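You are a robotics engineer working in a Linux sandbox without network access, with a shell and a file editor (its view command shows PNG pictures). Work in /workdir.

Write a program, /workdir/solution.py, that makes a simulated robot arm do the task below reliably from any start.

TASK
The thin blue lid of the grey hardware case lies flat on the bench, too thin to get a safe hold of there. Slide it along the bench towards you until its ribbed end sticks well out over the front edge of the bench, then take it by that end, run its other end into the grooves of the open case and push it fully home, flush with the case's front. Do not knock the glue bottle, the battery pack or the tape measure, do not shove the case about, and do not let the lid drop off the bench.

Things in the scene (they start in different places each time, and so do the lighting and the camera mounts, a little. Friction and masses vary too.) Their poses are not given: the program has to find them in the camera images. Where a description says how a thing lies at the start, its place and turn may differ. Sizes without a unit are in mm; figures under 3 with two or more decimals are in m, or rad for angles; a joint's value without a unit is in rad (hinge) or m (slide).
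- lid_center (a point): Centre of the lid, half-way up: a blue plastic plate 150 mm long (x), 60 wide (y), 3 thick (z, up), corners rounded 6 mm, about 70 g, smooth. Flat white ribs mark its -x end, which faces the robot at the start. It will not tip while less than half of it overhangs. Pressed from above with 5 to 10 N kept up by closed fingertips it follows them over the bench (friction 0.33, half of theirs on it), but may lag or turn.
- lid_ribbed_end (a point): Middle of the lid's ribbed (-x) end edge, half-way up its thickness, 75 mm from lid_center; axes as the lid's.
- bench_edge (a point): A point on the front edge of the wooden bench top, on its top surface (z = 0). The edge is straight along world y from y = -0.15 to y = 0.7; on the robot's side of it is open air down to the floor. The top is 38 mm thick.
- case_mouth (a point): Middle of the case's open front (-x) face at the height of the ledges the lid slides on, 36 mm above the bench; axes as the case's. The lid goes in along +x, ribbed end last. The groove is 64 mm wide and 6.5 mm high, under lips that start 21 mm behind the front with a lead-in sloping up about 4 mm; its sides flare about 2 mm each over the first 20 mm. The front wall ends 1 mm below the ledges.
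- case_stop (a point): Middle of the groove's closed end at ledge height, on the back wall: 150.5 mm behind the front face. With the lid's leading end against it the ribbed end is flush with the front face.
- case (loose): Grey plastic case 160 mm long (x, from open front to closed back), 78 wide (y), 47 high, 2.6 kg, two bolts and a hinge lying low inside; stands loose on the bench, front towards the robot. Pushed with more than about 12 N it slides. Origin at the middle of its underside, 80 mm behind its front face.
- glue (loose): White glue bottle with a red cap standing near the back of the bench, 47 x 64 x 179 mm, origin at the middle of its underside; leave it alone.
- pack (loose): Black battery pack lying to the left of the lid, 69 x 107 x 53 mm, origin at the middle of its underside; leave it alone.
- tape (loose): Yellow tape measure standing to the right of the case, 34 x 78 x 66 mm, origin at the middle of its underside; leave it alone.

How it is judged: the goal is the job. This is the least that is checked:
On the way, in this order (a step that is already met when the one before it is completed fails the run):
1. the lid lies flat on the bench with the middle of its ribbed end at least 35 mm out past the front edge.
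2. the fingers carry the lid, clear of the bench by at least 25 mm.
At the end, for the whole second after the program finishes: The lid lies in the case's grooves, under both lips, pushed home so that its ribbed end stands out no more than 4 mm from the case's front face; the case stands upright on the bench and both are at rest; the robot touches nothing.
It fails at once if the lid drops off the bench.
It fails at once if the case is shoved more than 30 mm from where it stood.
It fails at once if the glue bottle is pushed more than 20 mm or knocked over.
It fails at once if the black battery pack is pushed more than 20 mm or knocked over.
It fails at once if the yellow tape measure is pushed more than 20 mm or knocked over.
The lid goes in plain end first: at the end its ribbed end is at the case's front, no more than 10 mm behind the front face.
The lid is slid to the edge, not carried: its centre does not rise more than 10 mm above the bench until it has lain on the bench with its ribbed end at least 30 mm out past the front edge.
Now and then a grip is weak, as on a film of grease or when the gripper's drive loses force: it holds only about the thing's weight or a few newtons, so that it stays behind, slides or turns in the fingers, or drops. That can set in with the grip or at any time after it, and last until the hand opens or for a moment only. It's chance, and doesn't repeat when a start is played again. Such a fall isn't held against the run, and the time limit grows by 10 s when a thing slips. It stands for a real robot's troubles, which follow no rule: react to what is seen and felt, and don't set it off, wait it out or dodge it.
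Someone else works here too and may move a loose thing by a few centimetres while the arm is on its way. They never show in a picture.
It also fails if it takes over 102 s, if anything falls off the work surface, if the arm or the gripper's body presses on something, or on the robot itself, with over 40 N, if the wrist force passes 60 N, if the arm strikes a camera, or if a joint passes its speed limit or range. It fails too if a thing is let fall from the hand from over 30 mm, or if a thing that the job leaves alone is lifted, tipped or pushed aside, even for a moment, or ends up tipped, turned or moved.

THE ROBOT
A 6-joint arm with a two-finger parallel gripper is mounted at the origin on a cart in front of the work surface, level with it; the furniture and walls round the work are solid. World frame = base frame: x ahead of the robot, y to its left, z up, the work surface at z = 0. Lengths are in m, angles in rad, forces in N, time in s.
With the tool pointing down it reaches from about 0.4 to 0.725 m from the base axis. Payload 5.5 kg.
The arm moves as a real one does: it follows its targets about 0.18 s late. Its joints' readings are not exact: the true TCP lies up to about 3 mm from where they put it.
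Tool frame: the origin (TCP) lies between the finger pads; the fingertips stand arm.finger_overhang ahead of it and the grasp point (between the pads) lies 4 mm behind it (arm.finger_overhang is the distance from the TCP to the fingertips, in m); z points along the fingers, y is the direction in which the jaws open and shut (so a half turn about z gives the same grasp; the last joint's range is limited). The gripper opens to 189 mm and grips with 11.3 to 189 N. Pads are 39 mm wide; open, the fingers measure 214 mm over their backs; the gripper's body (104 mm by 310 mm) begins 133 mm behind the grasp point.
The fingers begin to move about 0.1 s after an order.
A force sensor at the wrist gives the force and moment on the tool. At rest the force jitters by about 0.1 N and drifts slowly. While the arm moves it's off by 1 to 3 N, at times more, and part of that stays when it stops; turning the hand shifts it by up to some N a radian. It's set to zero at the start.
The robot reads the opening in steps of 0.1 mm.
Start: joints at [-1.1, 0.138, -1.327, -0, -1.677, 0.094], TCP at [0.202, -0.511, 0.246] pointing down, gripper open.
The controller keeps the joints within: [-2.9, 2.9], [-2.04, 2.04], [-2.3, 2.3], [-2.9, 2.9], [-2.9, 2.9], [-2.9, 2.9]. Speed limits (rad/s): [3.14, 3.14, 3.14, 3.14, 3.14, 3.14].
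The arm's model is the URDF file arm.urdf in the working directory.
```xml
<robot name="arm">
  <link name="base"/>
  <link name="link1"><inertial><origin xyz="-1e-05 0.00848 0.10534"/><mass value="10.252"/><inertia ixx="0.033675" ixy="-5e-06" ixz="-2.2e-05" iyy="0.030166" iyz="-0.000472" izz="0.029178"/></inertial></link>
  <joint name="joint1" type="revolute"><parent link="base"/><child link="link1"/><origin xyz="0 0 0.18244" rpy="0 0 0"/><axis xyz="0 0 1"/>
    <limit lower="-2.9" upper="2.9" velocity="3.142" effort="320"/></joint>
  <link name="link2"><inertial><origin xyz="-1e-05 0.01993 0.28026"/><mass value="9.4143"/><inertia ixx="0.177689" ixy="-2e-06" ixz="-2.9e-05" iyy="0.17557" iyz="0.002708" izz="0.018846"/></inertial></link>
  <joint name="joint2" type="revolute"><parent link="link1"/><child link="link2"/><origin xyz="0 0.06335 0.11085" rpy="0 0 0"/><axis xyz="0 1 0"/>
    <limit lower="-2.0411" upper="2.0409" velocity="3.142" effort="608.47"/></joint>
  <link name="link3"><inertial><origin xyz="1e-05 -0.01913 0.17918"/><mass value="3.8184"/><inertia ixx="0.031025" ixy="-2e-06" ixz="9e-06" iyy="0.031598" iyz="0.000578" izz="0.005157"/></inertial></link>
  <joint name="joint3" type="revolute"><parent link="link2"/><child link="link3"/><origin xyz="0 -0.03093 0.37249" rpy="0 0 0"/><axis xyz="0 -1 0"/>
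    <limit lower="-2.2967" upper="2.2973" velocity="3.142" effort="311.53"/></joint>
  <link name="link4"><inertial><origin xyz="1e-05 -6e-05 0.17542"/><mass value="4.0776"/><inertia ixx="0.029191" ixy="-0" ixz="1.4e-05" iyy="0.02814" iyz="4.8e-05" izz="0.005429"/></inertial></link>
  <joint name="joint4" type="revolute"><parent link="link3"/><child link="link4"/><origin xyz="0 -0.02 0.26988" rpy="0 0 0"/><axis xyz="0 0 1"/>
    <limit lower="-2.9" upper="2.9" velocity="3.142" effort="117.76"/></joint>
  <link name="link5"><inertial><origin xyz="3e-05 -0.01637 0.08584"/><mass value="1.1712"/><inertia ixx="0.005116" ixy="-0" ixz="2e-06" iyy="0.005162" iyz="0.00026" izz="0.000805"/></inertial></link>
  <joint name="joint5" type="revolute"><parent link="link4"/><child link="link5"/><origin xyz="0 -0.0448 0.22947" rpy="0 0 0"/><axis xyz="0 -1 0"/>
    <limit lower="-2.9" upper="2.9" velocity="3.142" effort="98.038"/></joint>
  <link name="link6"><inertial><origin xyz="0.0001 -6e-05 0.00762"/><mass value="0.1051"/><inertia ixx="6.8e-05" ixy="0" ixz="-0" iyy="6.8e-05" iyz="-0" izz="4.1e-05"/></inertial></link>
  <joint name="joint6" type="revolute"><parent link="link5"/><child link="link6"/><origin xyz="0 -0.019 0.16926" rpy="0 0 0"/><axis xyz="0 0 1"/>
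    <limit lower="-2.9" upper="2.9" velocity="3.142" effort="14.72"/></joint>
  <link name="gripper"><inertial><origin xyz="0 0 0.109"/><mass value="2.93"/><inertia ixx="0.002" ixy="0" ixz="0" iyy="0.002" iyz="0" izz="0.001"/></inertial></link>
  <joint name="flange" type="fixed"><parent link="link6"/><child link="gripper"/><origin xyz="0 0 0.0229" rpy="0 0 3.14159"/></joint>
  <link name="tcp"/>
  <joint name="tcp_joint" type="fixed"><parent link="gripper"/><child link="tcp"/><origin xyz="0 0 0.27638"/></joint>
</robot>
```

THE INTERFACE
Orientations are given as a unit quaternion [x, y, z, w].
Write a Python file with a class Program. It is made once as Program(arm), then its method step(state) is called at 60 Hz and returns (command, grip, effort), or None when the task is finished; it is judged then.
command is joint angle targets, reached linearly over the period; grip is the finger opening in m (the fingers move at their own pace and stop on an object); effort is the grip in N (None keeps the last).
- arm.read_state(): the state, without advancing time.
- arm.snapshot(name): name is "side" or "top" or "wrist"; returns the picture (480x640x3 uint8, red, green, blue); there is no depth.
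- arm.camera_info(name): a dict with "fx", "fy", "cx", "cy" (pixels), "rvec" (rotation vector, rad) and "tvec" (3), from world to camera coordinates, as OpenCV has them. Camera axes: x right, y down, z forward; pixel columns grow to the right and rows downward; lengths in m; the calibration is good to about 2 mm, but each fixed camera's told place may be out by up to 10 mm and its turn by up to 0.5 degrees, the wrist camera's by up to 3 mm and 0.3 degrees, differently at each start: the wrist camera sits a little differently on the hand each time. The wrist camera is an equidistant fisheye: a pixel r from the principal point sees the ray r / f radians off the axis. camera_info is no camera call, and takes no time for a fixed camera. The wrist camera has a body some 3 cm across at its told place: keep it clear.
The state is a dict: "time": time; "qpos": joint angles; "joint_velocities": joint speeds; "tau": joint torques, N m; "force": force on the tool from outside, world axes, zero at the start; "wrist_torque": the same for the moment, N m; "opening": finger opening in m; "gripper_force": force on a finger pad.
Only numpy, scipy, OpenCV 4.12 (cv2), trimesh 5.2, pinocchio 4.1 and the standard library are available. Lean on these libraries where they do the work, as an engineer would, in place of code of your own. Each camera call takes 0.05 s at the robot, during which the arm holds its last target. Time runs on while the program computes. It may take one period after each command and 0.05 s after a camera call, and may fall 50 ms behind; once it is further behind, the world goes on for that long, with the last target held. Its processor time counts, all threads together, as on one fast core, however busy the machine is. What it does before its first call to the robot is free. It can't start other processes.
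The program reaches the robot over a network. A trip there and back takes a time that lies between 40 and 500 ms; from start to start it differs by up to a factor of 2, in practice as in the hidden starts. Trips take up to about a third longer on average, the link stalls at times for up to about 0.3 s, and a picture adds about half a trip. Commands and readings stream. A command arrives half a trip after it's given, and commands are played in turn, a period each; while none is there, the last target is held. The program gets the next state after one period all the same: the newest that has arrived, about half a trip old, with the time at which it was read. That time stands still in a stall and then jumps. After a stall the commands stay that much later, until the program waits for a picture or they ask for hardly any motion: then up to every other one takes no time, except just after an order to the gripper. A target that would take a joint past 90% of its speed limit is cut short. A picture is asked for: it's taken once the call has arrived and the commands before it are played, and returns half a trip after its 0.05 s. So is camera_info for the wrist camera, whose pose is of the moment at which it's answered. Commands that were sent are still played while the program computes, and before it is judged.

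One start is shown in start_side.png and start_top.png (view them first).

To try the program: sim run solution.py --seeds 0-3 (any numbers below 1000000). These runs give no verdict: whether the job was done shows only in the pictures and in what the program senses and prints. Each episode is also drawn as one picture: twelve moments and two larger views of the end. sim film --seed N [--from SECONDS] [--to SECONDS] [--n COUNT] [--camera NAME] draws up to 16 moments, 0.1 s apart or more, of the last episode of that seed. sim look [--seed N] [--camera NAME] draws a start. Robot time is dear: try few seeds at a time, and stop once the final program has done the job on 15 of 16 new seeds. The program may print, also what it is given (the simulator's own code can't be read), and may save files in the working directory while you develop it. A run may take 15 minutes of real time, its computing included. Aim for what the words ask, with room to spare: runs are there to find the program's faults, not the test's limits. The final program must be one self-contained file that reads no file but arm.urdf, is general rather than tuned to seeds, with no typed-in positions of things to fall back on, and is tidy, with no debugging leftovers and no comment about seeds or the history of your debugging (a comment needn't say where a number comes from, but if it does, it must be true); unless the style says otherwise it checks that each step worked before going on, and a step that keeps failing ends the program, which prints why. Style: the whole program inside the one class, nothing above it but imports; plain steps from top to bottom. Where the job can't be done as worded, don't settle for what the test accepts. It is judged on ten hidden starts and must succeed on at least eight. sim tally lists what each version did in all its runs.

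View /workdir/start_side.png

View /workdir/start_top.png

```bash
cd /workdir; ls -la; cat arm.urdf | head -80; sim --help; sim run --help; sim film --help; sim look --help; nproc
```

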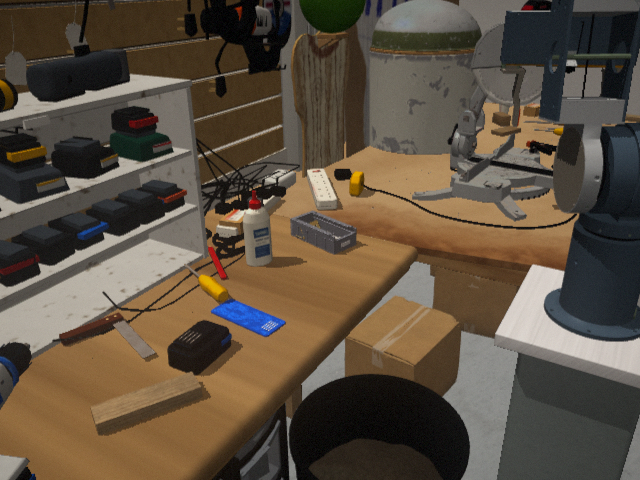

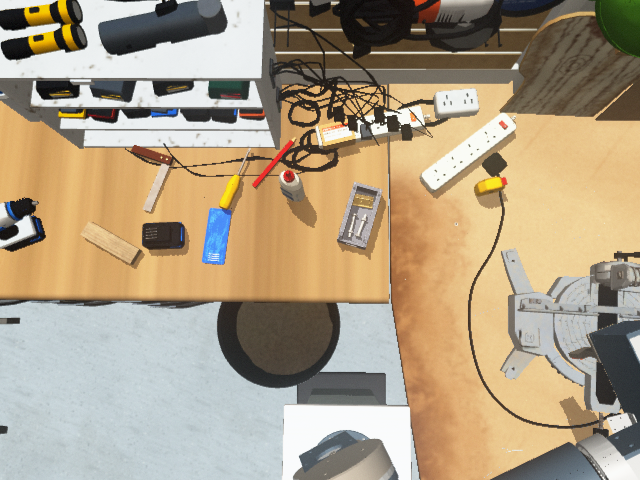

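```text
total 980
drwxr-xr-x  3 agent agent   4096 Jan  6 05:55 .
drwxr-xr-x 23 root  root    4096 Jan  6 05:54 ..
-rw-r--r--  1 agent agent   3053 Jan  1  1970 arm.urdf
drwxr-xr-x  2 agent agent   4096 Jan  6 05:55 pics
-rw-r--r--  1 agent agent 512253 Jan  1  1970 start_side.png
-rw-r--r--  1 agent agent 468979 Jan  1  1970 start_top.png
<robot name="arm">
  <link name="base"/>
  <link name="link1"><inertial><origin xyz="-1e-05 0.00848 0.10534"/><mass value="10.252"/><inertia ixx="0.033675" ixy="-5e-06" ixz="-2.2e-05" iyy="0.030166" iyz="-0.000472" izz="0.029178"/></inertial></link>
  <joint name="joint1" type="revolute"><parent link="base"/><child link="link1"/><origin xyz="0 0 0.18244" rpy="0 0 0"/><axis xyz="0 0 1"/>
    <limit lower="-2.9" upper="2.9" velocity="3.142" effort="320"/></joint>
  <link name="link2"><inertial><origin xyz="-1e-05 0.01993 0.28026"/><mass value="9.4143"/><inertia ixx="0.177689" ixy="-2e-06" ixz="-2.9e-05" iyy="0.17557" iyz="0.002708" izz="0.018846"/></inertial></link>
  <joint name="joint2" type="revolute"><parent link="link1"/><child link="link2"/><origin xyz="0 0.06335 0.11085" rpy="0 0 0"/><axis xyz="0 1 0"/>
    <limit lower="-2.0411" upper="2.0409" velocity="3.142" effort="608.47"/></joint>
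  <link name="link3"><inertial><origin xyz="1e-05 -0.01913 0.17918"/><mass value="3.8184"/><inertia ixx="0.031025" ixy="-2e-06" ixz="9e-06" iyy="0.031598" iyz="0.000578" izz="0.005157"/></inertial></link>
  <joint name="joint3" type="revolute"><parent link="link2"/><child link="link3"/><origin xyz="0 -0.03093 0.37249" rpy="0 0 0"/><axis xyz="0 -1 0"/>
    <limit lower="-2.2967" upper="2.2973" velocity="3.142" effort="311.53"/></joint>
  <link name="link4"><inertial><origin xyz="1e-05 -6e-05 0.17542"/><mass value="4.0776"/><inertia ixx="0.029191" ixy="-0" ixz="1.4e-05" iyy="0.02814" iyz="4.8e-05" izz="0.005429"/></inertial></link>
  <joint name="joint4" type="revolute"><parent link="link3"/><child link="link4"/><origin xyz="0 -0.02 0.26988" rpy="0 0 0"/><axis xyz="0 0 1"/>
    <limit lower="-2.9" upper="2.9" velocity="3.142" effort="117.76"/></joint>
  <link name="link5"><inertial><origin xyz="3e-05 -0.01637 0.08584"/><mass value="1.1712"/><inertia ixx="0.005116" ixy="-0" ixz="2e-06" iyy="0.005162" iyz="0.00026" izz="0.000805"/></inertial></link>
  <joint name="joint5" type="revolute"><parent link="link4"/><child link="link5"/><origin xyz="0 -0.0448 0.22947" rpy="0 0 0"/><axis xyz="0 -1 0"/>
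    <limit lower="-2.9" upper="2.9" velocity="3.142" effort="98.038"/></joint>
  <link name="link6"><inertial><origin xyz="0.0001 -6e-05 0.00762"/><mass value="0.1051"/><inertia ixx="6.8e-05" ixy="0" ixz="-0" iyy="6.8e-05" iyz="-0" izz="4.1e-05"/></inertial></link>
  <joint name="joint6" type="revolute"><parent link="link5"/><child link="link6"/><origin xyz="0 -0.019 0.16926" rpy="0 0 0"/><axis xyz="0 0 1"/>
    <limit lower="-2.9" upper="2.9" velocity="3.142" effort="14.72"/></joint>
  <link name="gripper"><inertial><origin xyz="0 0 0.109"/><mass value="2.93"/><inertia ixx="0.002" ixy="0" ixz="0" iyy="0.002" iyz="0" izz="0.001"/></inertial></link>
  <joint name="flange" type="fixed"><parent link="link6"/><child link="gripper"/><origin xyz="0 0 0.0229" rpy="0 0 3.14159"/></joint>
  <link name="tcp"/>
  <joint name="tcp_joint" type="fixed"><parent link="gripper"/><child link="tcp"/><origin xyz="0 0 0.27638"/></joint>
</robot>usage: sim [-h] {run,look,film,tally} ...

positional arguments:
  {run,look,film,tally}

options:
  -h, --help            show this help message and exit
usage: sim run [-h] [--seeds SEEDS] [--film] program

positional arguments:
  program

options:
  -h, --help     show this help message and exit
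  --seeds SEEDS
  --film
usage: sim film [-h] [--seed SEED] [--from START] [--to STOP] [--n N]
                [--camera CAMERA]

options:
  -h, --help       show this help message and exit
  --seed SEED
  --from START
  --to STOP
  --n N
  --camera CAMERA
usage: sim look [-h] [--seed SEED] [--camera CAMERA]

options:
  -h, --help       show this help message and exit
  --seed SEED
  --camera CAMERA
4
```

```bash
cd /workdir; mkdir -p dev; cat > dev/probe.py <<'E'
import numpy as np, cv2, pickle, time
class Program:
    def __init__(s, arm):
        s.arm=arm
        print([a for a in dir(arm) if not a.startswith('_')], arm.finger_overhang)
        print(arm.read_state())
        d={}
        for n in ['top','side','wrist']:
            d[n]=(arm.snapshot(n),arm.camera_info(n))
            i=d[n][1]; R=cv2.Rodrigues(np.array(i['rvec']))[0]
            print(n,i,-R.T@np.array(i['tvec']),R.T, arm.read_state()['time'])
        pickle.dump(d,open('dev/start_%d.pkl'%(int(d['top'][0].sum())%100000),'wb'))
    def step(s,st):
        return None
E
sim run dev/probe.py --seeds 0-1; ls dev pics; for s in 2 3 4 5; do sim look --seed $s --camera top; done
```

```text
seed 0: ran (2.13 s)
  peaks (forces smoothed over 0.04 s; joint_speed as a share of its limit): {'wrist_N': 0.05, 'joint_speed': 0.0}
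  printed:
    ['Unreachable', 'camera_info', 'finger_overhang', 'read_state', 'snapshot'] 0.008
    {'time': 0.0, 'qpos': array([-1.10040509e+00,  1.37987779e-01, -1.32779842e+00,  1.11838457e-04,
           -1.67670008e+00,  9.35862384e-02]), 'joint_velocities': array([ 0.00066216, -0.00043759, -0.00121274, -0.00067037, -0.00212377,
           -0.00016324]), 'tau': array([ 3.85178160e-03, -5.39908801e+01,  4.97484304e+01, -3.32081250e+00,
            3.40108980e-03,  2.50422216e-03]), 'force': array([0., 0., 0.]), 'wrist_torque': array([-6.54617779e-05, -9.21068128e-04,  5.57163690e-04]), 'gripper_force': 0.0, 'opening': 0.18860000000000002}
    top {'fx': 518.1182835750521, 'fy': 518.1182835750521, 'cx': 322.3982149805487, 'cy': 237.34797574923812, 'rvec': array([ 2.12992928, -2.13008559,  0.19053289]), 'tvec': array([0.06536291, 0.59950062, 1.26450538])} [0.36823609 0.06792791 1.34997598] [[-2.47420069e-04 -9.84472198e-01  1.75540397e-01]
     [-9.99998034e-01 -1.01784355e-04 -1.98030457e-03]
     [ 1.96742206e-03 -1.75540542e-01 -9.84470237e-01]] 0.1667
    side {'fx': 556.2401038199931, 'fy': 556.2401038199931, 'cx': 315.62097196751307, 'cy': 238.20125939663944, 'rvec': array([ 0.63632576, -2.33674714,  1.48881379]), 'tvec': array([0.51543402, 0.14731671, 1.1109238 ])} [-0.05102351  1.07311342  0.60609432] [[-0.85772752 -0.2056897   0.47116372]
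     [-0.51394867  0.36563511 -0.77599468]
     [-0.01265988 -0.90774595 -0.41932924]] 0.4083
    wrist {'fx': 371.64829954431775, 'fy': 371.64829954431775, 'cx': 322.77837672742174, 'cy': 242.55922386779238, 'rvec': array([-0.57676894,  3.02444914,  0.35325252]), 'tvec': array([-0.00224239,  0.50638983,  0.61526753])} [ 0.23089055 -0.59096051  0.48212556] [[-0.92986026 -0.35823932 -0.08381218]
     [-0.36791152  0.90478791  0.21447599]
     [-0.00100149  0.23026816 -0.9731267 ]] 0.775
seed 1: ran (2.14 s)
  peaks (forces smoothed over 0.04 s; joint_speed as a share of its limit): {'wrist_N': 0.05, 'joint_speed': 0.0}
  printed:
    ['Unreachable', 'camera_info', 'finger_overhang', 'read_state', 'snapshot'] 0.008
    {'time': 0.0, 'qpos': array([-1.10039878e+00,  1.37993559e-01, -1.32780722e+00,  1.05560053e-04,
           -1.67669829e+00,  9.36029221e-02]), 'joint_velocities': array([-0.00030636,  0.00024515, -0.00100617, -0.00014576,  0.00057132,
            0.00105882]), 'tau': array([ 5.19961355e-03, -5.39990304e+01,  4.97515067e+01, -3.31988946e+00,
            1.02693414e-02,  5.80604181e-03]), 'force': array([0., 0., 0.]), 'wrist_torque': array([0.0106757 , 0.00711673, 0.00402272]), 'gripper_force': 0.0, 'opening': 0.18860000000000002}
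    top {'fx': 518.1182835750521, 'fy': 518.1182835750521, 'cx': 322.3982149805487, 'cy': 237.34797574923812, 'rvec': array([ 2.12308428, -2.16352659,  0.1663122 ]), 'tvec': array([0.06407906, 0.56137281, 1.2719414 ])} [0.36306522 0.05874725 1.34231625] [[-0.01895494 -0.98824825  0.15167766]
     [-0.99981968  0.01856152 -0.00400936]
     [ 0.00114688 -0.15172631 -0.98842188]] 0.175
    side {'fx': 556.2401038199931, 'fy': 556.2401038199931, 'cx': 315.62097196751307, 'cy': 238.20125939663944, 'rvec': array([ 0.62695131, -2.36821018,  1.48109859]), 'tvec': array([0.51099112, 0.14904545, 1.12952125])} [-0.03332961  1.07768922  0.62977758] [[-0.86729114 -0.21292866  0.44996385]
     [-0.49777101  0.38091306 -0.779185  ]
     [-0.00548629 -0.8997592  -0.43635224]] 0.3917
    wrist {'fx': 371.64829954431775, 'fy': 371.64829954431775, 'cx': 322.77837672742174, 'cy': 242.55922386779238, 'rvec': array([-0.57676894,  3.02444914,  0.35325252]), 'tvec': array([-0.00224171,  0.50638926,  0.61527003])} [ 0.23089118 -0.59096028  0.48212813] [[-0.92986026 -0.35823932 -0.08381218]
     [-0.36791152  0.90478791  0.21447599]
     [-0.00100149  0.23026816 -0.9731267 ]] 0.775
2 run
dev:
probe.py
start_19824.pkl
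start_73386.pkl

pics:
picture: /workdir/pics/look_1.png
picture: /workdir/pics/look_2.png
picture: /workdir/pics/look_3.png
picture: /workdir/pics/look_4.png
```

```bash
cd /workdir; python3 -c "
import cv2,numpy as np,pickle
a=[cv2.imread('pics/look_%d.png'%i) for i in range(1,5)]
print(a[0].shape)
cv2.imwrite('dev/m.png',np.vstack([np.hstack(a[:2]),np.hstack(a[2:])]))
d=pickle.load(open('dev/start_19824.pkl','rb'))
t=d['top'][0][130:330,130:450];s=d['side'][0][170:370,130:450]
cv2.imwrite('dev/w.png',np.vstack([np.hstack([d['wrist'][0],d['side'][0]]),np.hstack([cv2.resize(x,None,fx=2,fy=2,interpolation=cv2.INTER_CUBIC) for x in (t,s)])])[:,:,::-1])
"
```

View /workdir/dev/m.png

View /workdir/dev/w.png

```text
(480, 640, 3)
```

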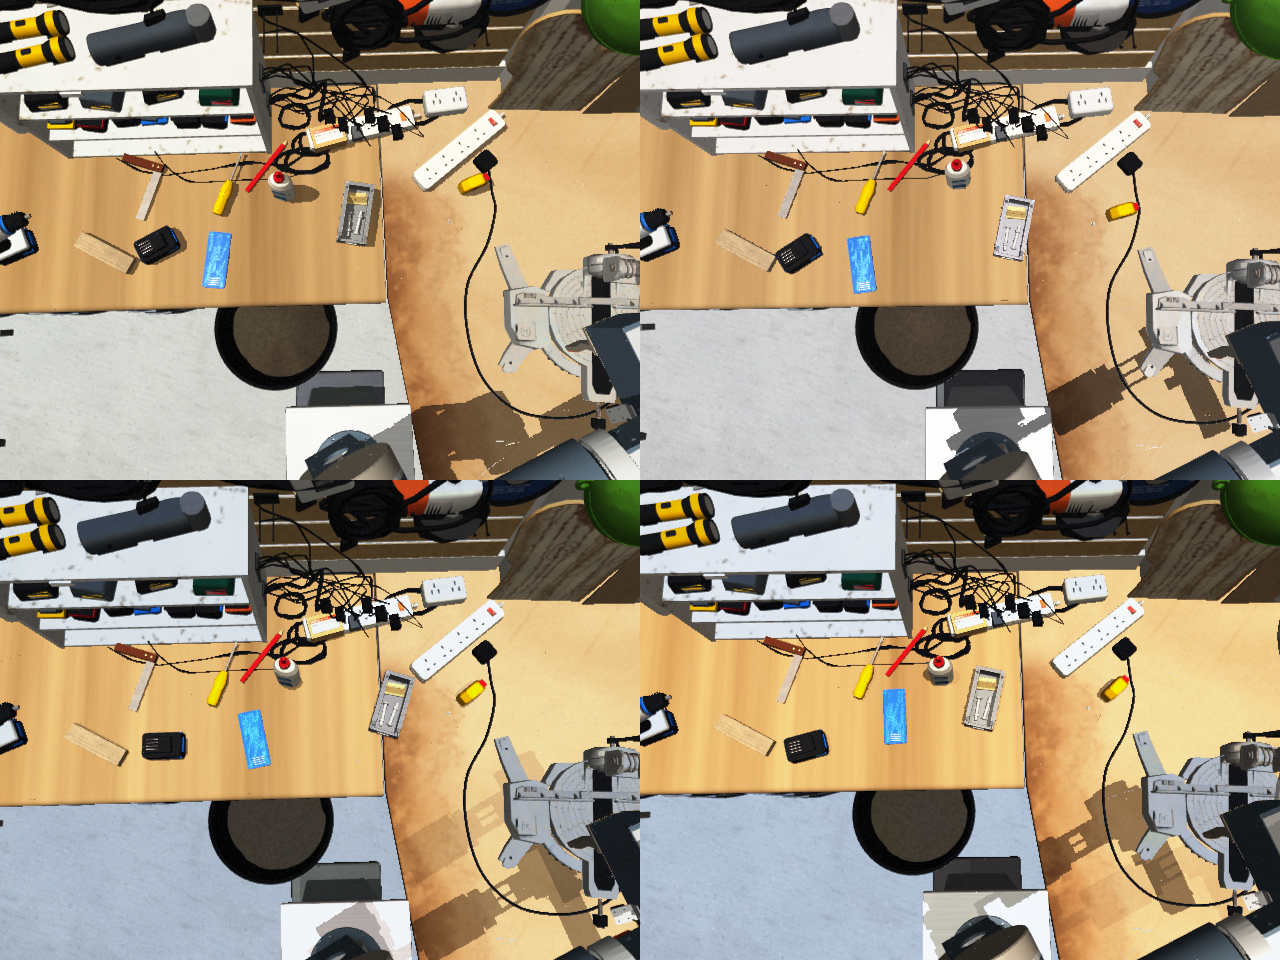

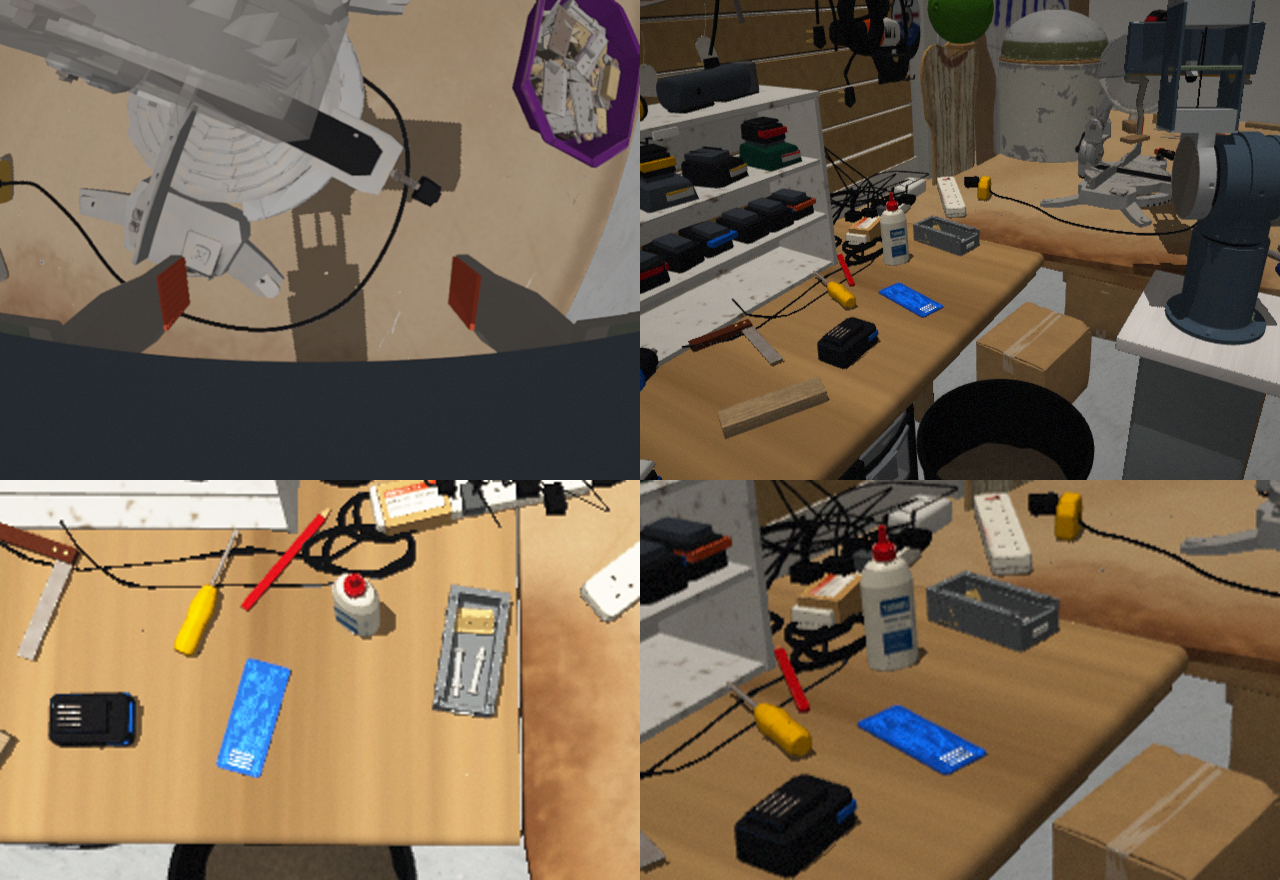

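```bash
cd /workdir; cat > dev/probe2.py <<'E'
import numpy as np, cv2, pickle, pinocchio as pin
class Program:
    def __init__(s, arm):
        s.arm=arm; s.m=pin.buildModelFromUrdf('arm.urdf'); s.d=s.m.createData(); s.f=s.m.getFrameId('tcp')
        s.st=arm.read_state(); s.q=s.st['qpos'].copy(); s.grip=0.0; s.eff=40; s.g=s.run(); s.pics=[]; s.log=[]; s.pose=np.zeros(4)
        print(s.fk(s.q))
    def fk(s,q):
        pin.framesForwardKinematics(s.m,s.d,q); return s.d.oMf[s.f].copy()
    def ik(s,p):
        c,n=np.cos(p[3]),np.sin(p[3]); sg=s.sg
        T=pin.SE3(np.array([[sg*c,sg*n,0],[sg*n,-sg*c,0],[0,0,-1.]]),np.array(p[:3])); q=s.q.copy()
        for i in range(100):
            e=pin.log6(s.fk(q).actInv(T)).vector
            if np.abs(e).max()<1e-6: break
            dq=np.linalg.solve(pin.computeFrameJacobian(s.m,s.d,q,s.f),e); q+=dq*min(1,.2/np.abs(dq).max())
        return q
    def move(s,p,T):
        a=s.pose.copy(); p=np.array(p,float)
        for t in np.linspace(0,1,int(T*60)+1)[1:]:
            s.pose=a+(p-a)*t**3*(10-15*t+6*t*t); s.q=s.ik(s.pose); yield
    def wait(s,T):
        for i in range(int(T*60)): yield
    def snap(s,n):
        r=(n,s.arm.snapshot(n),s.arm.camera_info(n),s.pose.copy(),s.arm.read_state()); s.pics.append(r); return r
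    def bp(s,r,uv,z):
        i=r[2]; R=cv2.Rodrigues(np.array(i['rvec']))[0]; C=-R.T@i['tvec']
        x=(np.array(uv,float)-[i['cx'],i['cy']])/i['fx']
        if r[0]=='wrist':
            t=np.linalg.norm(x,axis=1,keepdims=True); x=x*np.tan(t)/t
        d=np.c_[x,np.ones(len(x))]@R
        return (C+d*((z-C[2])/d[:,2:]))[:,:2]
    def lid(s,r):
        h=cv2.cvtColor(r[1],cv2.COLOR_RGB2HSV); m=cv2.inRange(h,(95,110,70),(120,255,255))
        for c in cv2.findContours(m,cv2.RETR_EXTERNAL,cv2.CHAIN_APPROX_NONE)[0]:
            if len(c)<60: continue
            (x,y),(w,l),a=cv2.minAreaRect((s.bp(r,c[:,0],.003)*1000).astype('f4'))
            if w<l: w,l,a=l,w,a+90
            if abs(w-150)<15 and abs(l-60)<10:
                print(r[0],x,y,w,l,(a+90)%180-90); return np.array([x/1e3,y/1e3,np.radians((a+90)%180-90)])
    def run(s):
        T=s.fk(s.q); s.sg=np.sign(T.rotation[:2,0]@T.translation[:2]); print(s.sg)
        L=s.lid(s.snap('top')); s.snap('side')
        s.pose=np.array([.46,-.06,.22,-.15]); a=s.q.copy(); b=s.ik(s.pose); print(b)
        for t in np.linspace(0,1,120):
            s.q=a+(b-a)*t**3*(10-15*t+6*t*t); yield
        for p in [[.46,-.06,.22,-.15],[.58,-.08,.08,-.15],[.45,-.06,.06,-.15],[.42,L[1],.15,0],[.37,L[1],.06,0],[L[0],L[1],.03,0]]:
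            yield from s.move(p,1.5); yield from s.wait(.5); r=s.snap('wrist'); s.snap('side'); l=s.lid(r)
            print(p,s.fk(s.st['qpos']).translation,s.st['force'],s.st['time'])
        yield from s.move([L[0],L[1],.017,0],.6); yield from s.wait(.6)
        f0=s.st['force'][2]
        while s.st['force'][2]-f0<2:
            s.pose[2]-=.002/60; s.q=s.ik(s.pose); yield
        yield from s.wait(1)
        for i in range(120):
            s.pose[2]+=np.clip((s.st['force'][2]-f0-7)*4e-5,-.002,.002)/60; s.q=s.ik(s.pose); yield
        s.lid(s.snap('wrist'))
        for i in range(240):
            s.pose[0]-=.02/60
            s.pose[2]+=np.clip((s.st['force'][2]-f0-7)*4e-5,-.002,.002)/60; s.q=s.ik(s.pose); yield
        yield from s.wait(.5); s.lid(s.snap('wrist'))
        for i in range(120):
            s.pose[3]-=L[2]/120
            s.pose[2]+=np.clip((s.st['force'][2]-f0-7)*4e-5,-.002,.002)/60; s.q=s.ik(s.pose); yield
        yield from s.wait(.5); s.lid(s.snap('wrist'));s.snap('side')
        yield from s.move(s.pose+[0,0,.03,0],1); yield from s.wait(.5)
        pickle.dump((s.pics,s.log),open('dev/p2.pkl','wb'))
    def step(s,st):
        s.st=st; s.log.append(np.r_[st['time'],s.pose,s.fk(st['qpos']).translation,st['force'],st['wrist_torque'],st['opening']])
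        try: next(s.g)
        except StopIteration: return None
        return s.q,s.grip,s.eff
E
sim run dev/probe2.py --seeds 0; python3 -c "import matplotlib; print(matplotlib.__version__)"; python3 -c "
import cv2,numpy as np,pickle
p,l=pickle.load(open('dev/p2.pkl','rb'))
w=[x[1] for x in p if x[0]=='wrist'][:7]; s=[x[1] for x in p if x[0]=='side']
w+= [s[3],s[-1]]
cv2.imwrite('dev/w.png',np.vstack([np.hstack(w[i:i+3]) for i in (0,3,6)])[:,:,::-1])
l=np.array(l); np.set_printoptions(precision=2,suppress=True,linewidth=200,threshold=100000)
l[:,[1,2,3,5,6,7]]*=1000
print(l[-950::10,:14])
"
```

View /workdir/dev/w.png

```text
seed 0: ran (36.43 s)
  peaks (forces smoothed over 0.04 s; joint_speed as a share of its limit): {'wrist_N': 37.79, 'joint_speed': 0.32}
  printed:
      R =
        0.367965     -0.92984 -0.000305887
       -0.929839    -0.367965  0.000846971
    -0.000900103 -2.72296e-05           -1
      p =  0.202356 -0.511227  0.246033
    
    1.0
    top 579.165283203125 239.1984405517578 150.10032653808594 60.03482437133789 -14.794853210449219
    [-1.87172073e-02 -1.01378238e-01 -1.62274535e+00 -9.32580279e-10
     -1.62022554e+00  1.31285446e-01]
    wrist 565.8982543945312 243.4472198486328 149.3480682373047 60.92498779296875 -13.567588806152344
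    [0.46, -0.06, 0.22, -0.15] [ 0.45999773 -0.05994306  0.21999457] [-0.40877884 -0.03199072 -0.13920895] 4.4167
    [0.58, -0.08, 0.08, -0.15] [ 0.57981236 -0.07990196  0.08005515] [-1.00925938  0.25557989  0.01557469] 6.9833
    wrist 566.0391235351562 243.6051025390625 150.3571014404297 62.18404006958008 -13.767333984375
    [0.45, -0.06, 0.06, -0.15] [ 0.45021892 -0.06001953  0.06002769] [-0.43654529 -0.19171379 -0.1143477 ] 9.5667
    wrist 570.8786010742188 242.92523193359375 149.81414794921875 59.76082229614258 -13.475143432617188
    [0.42, np.float64(0.23919844055175782), 0.15, 0] [0.41973901 0.2387409  0.14964798] [-0.33229354 -0.27433283 -0.29139858] 12.15
    [0.37, np.float64(0.23919844055175782), 0.06, 0] [0.37024252 0.23900974 0.06010002] [-0.45918852 -0.56254286 -0.17247066] 14.7583
    [np.float64(0.579165283203125), np.float64(0.23919844055175782), 0.03, 0] [0.57920999 0.23914029 0.03005642] [-0.67351261 -0.26025369 -0.30277385] 17.3417
seed 0 drawn, picture: /workdir/pics/film_3_0.png
1 run
[[ 17.18 579.17 239.2   30.     0.   578.29 239.29  29.88  -0.7    0.    -0.16  -0.    -0.03   0.02]
 [ 17.34 579.17 239.2   30.     0.   579.21 239.14  30.06  -0.67  -0.26  -0.3   -0.03   0.02   0.01]
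 [ 18.06 579.17 239.2   28.25   0.   579.34 238.9   30.05  -0.9   -0.47  -0.6   -0.03   0.03  -0.  ]
 [ 18.24 579.17 239.2   22.16   0.   579.3  238.87  29.91  -1.17  -0.66  -0.54  -0.03   0.03   0.01]
 [ 18.38 579.17 239.2   17.46   0.   579.05 238.75  28.91  -1.77  -0.71   0.34  -0.09   0.15   0.01]
 [ 18.57 579.17 239.2   17.     0.   582.2  240.65  24.87  -0.71   0.92   0.36   0.08   0.     0.  ]
 [ 18.73 579.17 239.2   17.     0.   580.45 239.98  19.86  -0.95   0.09  -0.26  -0.02   0.04   0.01]
 [ 18.9  579.17 239.2   17.     0.   579.6  239.54  17.78  -0.5   -0.27  -0.35  -0.02   0.02  -0.  ]
 [ 19.06 579.17 239.2   17.     0.   579.32 239.4   17.28  -0.62  -0.51   0.08  -0.03   0.01  -0.01]
 [ 19.23 579.17 239.2   16.73   0.   579.18 239.34  17.1   -0.5    0.06   0.19  -0.01   0.01   0.01]
 [ 19.39 579.17 239.2   16.4    0.   579.14 239.31  16.97  -0.48  -0.09  -0.07  -0.01   0.01   0.01]
 [ 19.53 579.17 239.2   16.07   0.   579.13 239.31  16.71  -0.52  -0.19  -0.19  -0.02   0.01  -0.01]
 [ 19.73 579.17 239.2   15.73   0.   579.11 239.3   16.32  -0.35  -0.06   0.31  -0.01   0.02   0.  ]
 [ 19.9  579.17 239.2   15.4    0.   579.11 239.29  15.99  -0.8   -0.05  -0.02  -0.     0.02  -0.  ]
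 [ 20.06 579.17 239.2   15.07   0.   579.11 239.29  15.67  -0.24  -0.12   0.11  -0.     0.02   0.  ]
 [ 20.24 579.17 239.2   14.73   0.   579.1  239.3   15.29  -0.59   0.05   0.28  -0.01   0.01   0.  ]
 [ 20.38 579.17 239.2   14.4    0.   579.11 239.3   15.01  -0.43  -0.06   0.11  -0.02   0.01   0.01]
 [ 20.56 579.17 239.2   14.07   0.   579.12 239.3   14.67  -0.29  -0.16   0.01  -0.02   0.02  -0.  ]
 [ 20.72 579.17 239.2   13.73   0.   579.1  239.3   14.34  -0.37  -0.11  -0.02  -0.     0.01   0.01]
 [ 20.89 579.17 239.2   13.4    0.   579.11 239.29  13.99  -0.45  -0.38   0.01  -0.01   0.03   0.01]
 [ 21.07 579.17 239.2   13.07   0.   579.12 239.29  13.65  -0.5   -0.1    0.08  -0.01   0.02  -0.  ]
 [ 21.23 579.17 239.2   12.73   0.   579.11 239.28  13.33  -0.16  -0.29   0.03   0.     0.02  -0.  ]
 [ 21.41 579.17 239.2   12.4    0.   579.11 239.29  12.96  -0.85   0.49   0.51  -0.01   0.01   0.01]
 [ 21.53 579.17 239.2   12.07   0.   579.11 239.28  12.7   -0.77   0.39   0.19  -0.     0.01  -0.02]
 [ 21.74 579.17 239.2   11.73   0.   579.11 239.29  12.3   -0.66  -0.01  -0.06  -0.     0.01   0.01]
 [ 21.87 579.17 239.2   11.4    0.   579.11 239.29  12.06  -0.34   0.16   0.34  -0.01   0.02   0.01]
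 [ 22.07 579.17 239.2   11.1    0.   579.11 239.29  11.71  -0.96   0.06   3.25  -0.04   0.21  -0.  ]
 [ 22.15 579.17 239.2   11.1    0.   579.12 239.3   11.71  -1.54   0.22   2.8   -0.07   0.22   0.  ]
 [ 22.41 579.17 239.2   11.1    0.   579.47 239.48  11.69  -1.97   0.18  10.82  -0.1    0.53   0.02]
 [ 22.56 579.17 239.2   11.1    0.   579.48 239.47  11.69  -2.1   -0.06  10.81  -0.1    0.53  -0.  ]
 [ 22.74 579.17 239.2   11.1    0.   579.47 239.48  11.69  -2.15   0.02  11.03  -0.11   0.54  -0.  ]
 [ 22.88 579.17 239.2   11.1    0.   579.47 239.47  11.69  -2.17   0.13  10.72  -0.1    0.52  -0.  ]
 [ 23.07 579.17 239.2   11.1    0.   579.48 239.48  11.69  -2.43   0.05  10.82  -0.1    0.52   0.02]
 [ 23.23 579.17 239.2   11.13   0.   579.47 239.47  11.69  -2.32   0.43  10.85  -0.11   0.53   0.01]
 [ 23.4  579.17 239.2   11.16   0.   579.47 239.47  11.69  -2.12   0.14  10.92  -0.11   0.53   0.02]
 [ 23.56 579.17 239.2   11.19   0.   579.47 239.47  11.69  -2.14   0.07  10.95  -0.11   0.51   0.01]
 [ 23.73 579.17 239.2   11.22   0.   579.47 239.48  11.69  -2.32   0.04  10.78  -0.1    0.52   0.01]
 [ 23.89 579.17 239.2   11.24   0.   579.48 239.47  11.69  -2.11   0.15  10.67  -0.11   0.53   0.01]
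 [ 24.03 579.17 239.2   11.27   0.   579.47 239.47  11.69  -2.23  -0.19  10.73  -0.1    0.52  -0.01]
 [ 24.06 579.17 239.2   11.3    0.   579.47 239.47  11.69  -2.21   0.02  10.74  -0.11   0.53  -0.01]
 [ 24.37 579.17 239.2   11.33   0.   579.47 239.47  11.68  -2.23   0.37  10.84  -0.1    0.53   0.  ]
 [ 24.5  579.17 239.2   11.35   0.   579.48 239.47  11.69  -2.19  -0.06  10.77  -0.13   0.51   0.02]
 [ 24.74 579.17 239.2   11.38   0.   579.47 239.47  11.69  -2.27  -0.11  10.89  -0.12   0.52   0.02]
 [ 24.9  579.17 239.2   11.41   0.   579.47 239.47  11.69  -2.07   0.01  10.84  -0.11   0.52   0.01]
 [ 25.46 578.83 239.2   11.44   0.   579.47 239.47  11.68  -2.58   0.12  10.66  -0.1    0.52   0.02]
 [ 25.64 575.5  239.2   11.47   0.   579.48 239.48  11.69  -2.26   0.31  10.64  -0.11   0.55   0.  ]
 [ 25.78 572.17 239.2   11.59   0.   579.45 239.46  11.62  -0.46   3.67  40.     0.86   0.15  -0.  ]
 [ 25.93 568.83 239.2   11.81   0.   578.98 239.18  11.64   6.72   3.5   34.26   1.02  -1.91  -0.03]
 [ 26.12 565.5  239.2   12.     0.   577.45 238.4   11.64   7.08   3.57  34.5    0.99  -1.95  -0.02]
 [ 26.3  562.17 239.2   12.18   0.   575.17 237.81  11.63   7.25   0.93  32.13   0.14  -2.09  -0.01]
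 [ 26.48 558.83 239.2   12.34   0.   571.65 237.55  11.62   6.47  -0.32  30.97  -0.06  -1.98  -0.01]
 [ 26.62 555.5  239.2   12.5    0.   568.49 237.45  11.62   6.    -0.2   29.34  -0.1   -1.9   -0.02]
 [ 26.8  552.17 239.2   12.65   0.   564.78 237.37  11.62   5.69  -0.46  27.69  -0.11  -1.83  -0.02]
 [ 26.92 548.83 239.2   12.78   0.   562.31 237.33  11.62   5.62   0.05  26.32  -0.11  -1.76  -0.01]
 [ 27.12 545.5  239.2   12.91   0.   557.92 237.26  11.62   5.52  -0.02  24.41  -0.13  -1.69  -0.02]
 [ 27.3  542.17 239.2   13.03   0.   554.4  237.2   11.62   5.55  -0.17  22.69  -0.13  -1.62  -0.  ]
 [ 27.47 538.83 239.2   13.14   0.   551.22 237.16  11.62   4.6    0.28  22.72  -0.1   -1.55  -0.  ]
 [ 27.63 535.5  239.2   13.24   0.   547.77 237.11  11.61   4.09   0.32  21.27  -0.12  -1.49  -0.01]
 [ 27.81 532.17 239.2   13.33   0.   544.13 237.06  11.61   4.23   0.    20.    -0.1   -1.43   0.  ]
 [ 27.97 528.83 239.2   13.41   0.   540.84 237.03  11.61   3.48  -0.47  18.43  -0.1   -1.38   0.01]
 [ 28.13 525.5  239.2   13.49   0.   537.39 236.99  11.61   3.53   0.43  17.83  -0.07  -1.34   0.01]
 [ 28.27 522.17 239.2   13.56   0.   534.45 236.96  11.61   2.92  -0.14  16.53  -0.08  -1.29  -0.  ]
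 [ 28.42 518.83 239.2   13.63   0.   531.53 236.93  11.61   2.71  -0.01  16.59  -0.07  -1.26  -0.01]
 [ 28.42 515.5  239.2   13.69   0.   531.53 236.93  11.61   2.71  -0.01  16.59  -0.07  -1.26  -0.01]
 [ 28.81 512.17 239.2   13.75   0.   523.62 236.87  11.61   2.73   0.15  14.35  -0.04  -1.15   0.01]
 [ 28.97 508.83 239.2   13.8    0.   520.91 236.84  11.6    3.14   0.24  14.    -0.05  -1.13  -0.01]
 [ 29.14 505.5  239.2   13.84   0.   517.43 236.81  11.6    2.99  -0.57  12.94  -0.05  -1.07  -0.  ]
 [ 29.27 502.17 239.2   13.88   0.   514.71 236.79  11.59   2.34  -0.28  12.06  -0.04  -1.02  -0.  ]
 [ 29.46 499.17 239.2   13.91   0.   510.96 236.77  11.6    1.93   0.19  11.35  -0.05  -0.98  -0.01]
 [ 29.63 499.17 239.2   13.91   0.   507.39 236.75  11.59   1.77  -0.03   9.92  -0.04  -0.94  -0.  ]
 [ 29.78 499.17 239.2   13.91   0.   504.33 236.73  11.59   1.68   0.7   10.54  -0.02  -0.9    0.  ]
 [ 30.4  499.17 239.2   13.91   0.   500.07 236.71  11.59   2.01   0.04  10.27  -0.01  -0.87   0.  ]
 [ 30.57 499.17 239.2   13.94   0.02 500.08 236.72  11.59   1.95  -0.03  10.19   0.    -0.92   0.  ]
 [ 30.73 499.17 239.2   13.96   0.05 500.05 236.7   11.59  -0.36  -0.9   11.95  -0.33  -0.21  -0.1 ]
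 [ 30.9  499.17 239.2   14.     0.07 500.04 236.69  11.59  -0.62  -2.15  12.34  -0.59  -0.13  -0.11]
 [ 31.07 499.17 239.2   14.04   0.09 500.05 236.69  11.59  -0.66  -2.16  12.25  -0.58  -0.14  -0.11]
 [ 31.23 499.17 239.2   14.07   0.11 500.04 236.69  11.59   0.04  -1.49  11.79  -0.58  -0.15  -0.1 ]
 [ 31.4  499.17 239.2   14.11   0.13 500.04 236.69  11.59  -0.53  -2.08  11.93  -0.58  -0.16  -0.1 ]
 [ 31.57 499.17 239.2   14.14   0.15 500.04 236.68  11.58  -0.58  -2.06  12.21  -0.56  -0.18  -0.11]
 [ 31.71 499.17 239.2   14.18   0.17 500.04 236.69  11.59  -0.77  -1.83  11.63  -0.55  -0.18  -0.09]
 [ 31.82 499.17 239.2   14.21   0.2  500.05 236.69  11.6   -0.03  -1.87  12.07  -0.57  -0.18  -0.1 ]
 [ 32.05 499.17 239.2   14.25   0.22 500.05 236.69  11.59  -0.34  -1.8   11.87  -0.55  -0.22  -0.11]
 [ 32.2  499.17 239.2   14.28   0.24 500.05 236.7   11.6   -0.28  -1.98  11.78  -0.57  -0.2   -0.09]
 [ 32.4  499.17 239.2   14.31   0.26 500.05 236.7   11.59  -0.39  -1.46  11.72  -0.55  -0.22  -0.1 ]
 [ 32.56 499.17 239.2   14.31   0.26 500.05 236.69  11.58  -0.36  -1.92  11.51  -0.57  -0.21  -0.1 ]
 [ 32.73 499.17 239.2   14.31   0.26 500.05 236.69  11.59  -0.28  -2.03  11.8   -0.57  -0.22  -0.09]
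 [ 33.53 499.17 239.2   14.31   0.26 500.05 236.69  11.59  -0.61  -1.89  11.94  -0.48  -0.23  -0.1 ]
 [ 33.69 499.17 239.2   15.69   0.26 500.05 236.69  11.6   -0.88  -1.51  11.63  -0.49  -0.23  -0.1 ]
 [ 33.83 499.17 239.2   21.37   0.26 500.04 236.71  11.61  -0.47  -0.85   3.59  -0.2   -0.13  -0.02]
 [ 34.01 499.17 239.2   30.25   0.26 499.66 237.4   13.44  -0.21  -0.3    0.3    0.01  -0.04   0.02]
 [ 34.19 499.17 239.2   38.74   0.26 495.47 236.32  18.76  -1.89  -1.19  -2.04  -0.08   0.12   0.  ]
 [ 34.35 499.17 239.2   43.51   0.26 497.13 237.92  29.05   0.16  -0.32   0.17  -0.01  -0.03   0.02]
 [ 34.39 499.17 239.2   44.31   0.26 497.57 238.27  31.69  -1.36  -0.67  -0.07  -0.02  -0.     0.01]
 [ 34.7  499.17 239.2   44.31   0.26 498.91 239.22  42.41  -0.75   0.     0.35  -0.01   0.02   0.01]
 [ 34.86 499.17 239.2   44.31   0.26 498.96 239.25  43.7   -0.71   0.18   0.26  -0.     0.02   0.  ]]
Traceback (most recent call last):
  File "<string>", line 1, in <module>
    import matplotlib; print(matplotlib.__version__)
    ^^^^^^^^^^^^^^^^^
ModuleNotFoundError: No module named 'matplotlib'
```

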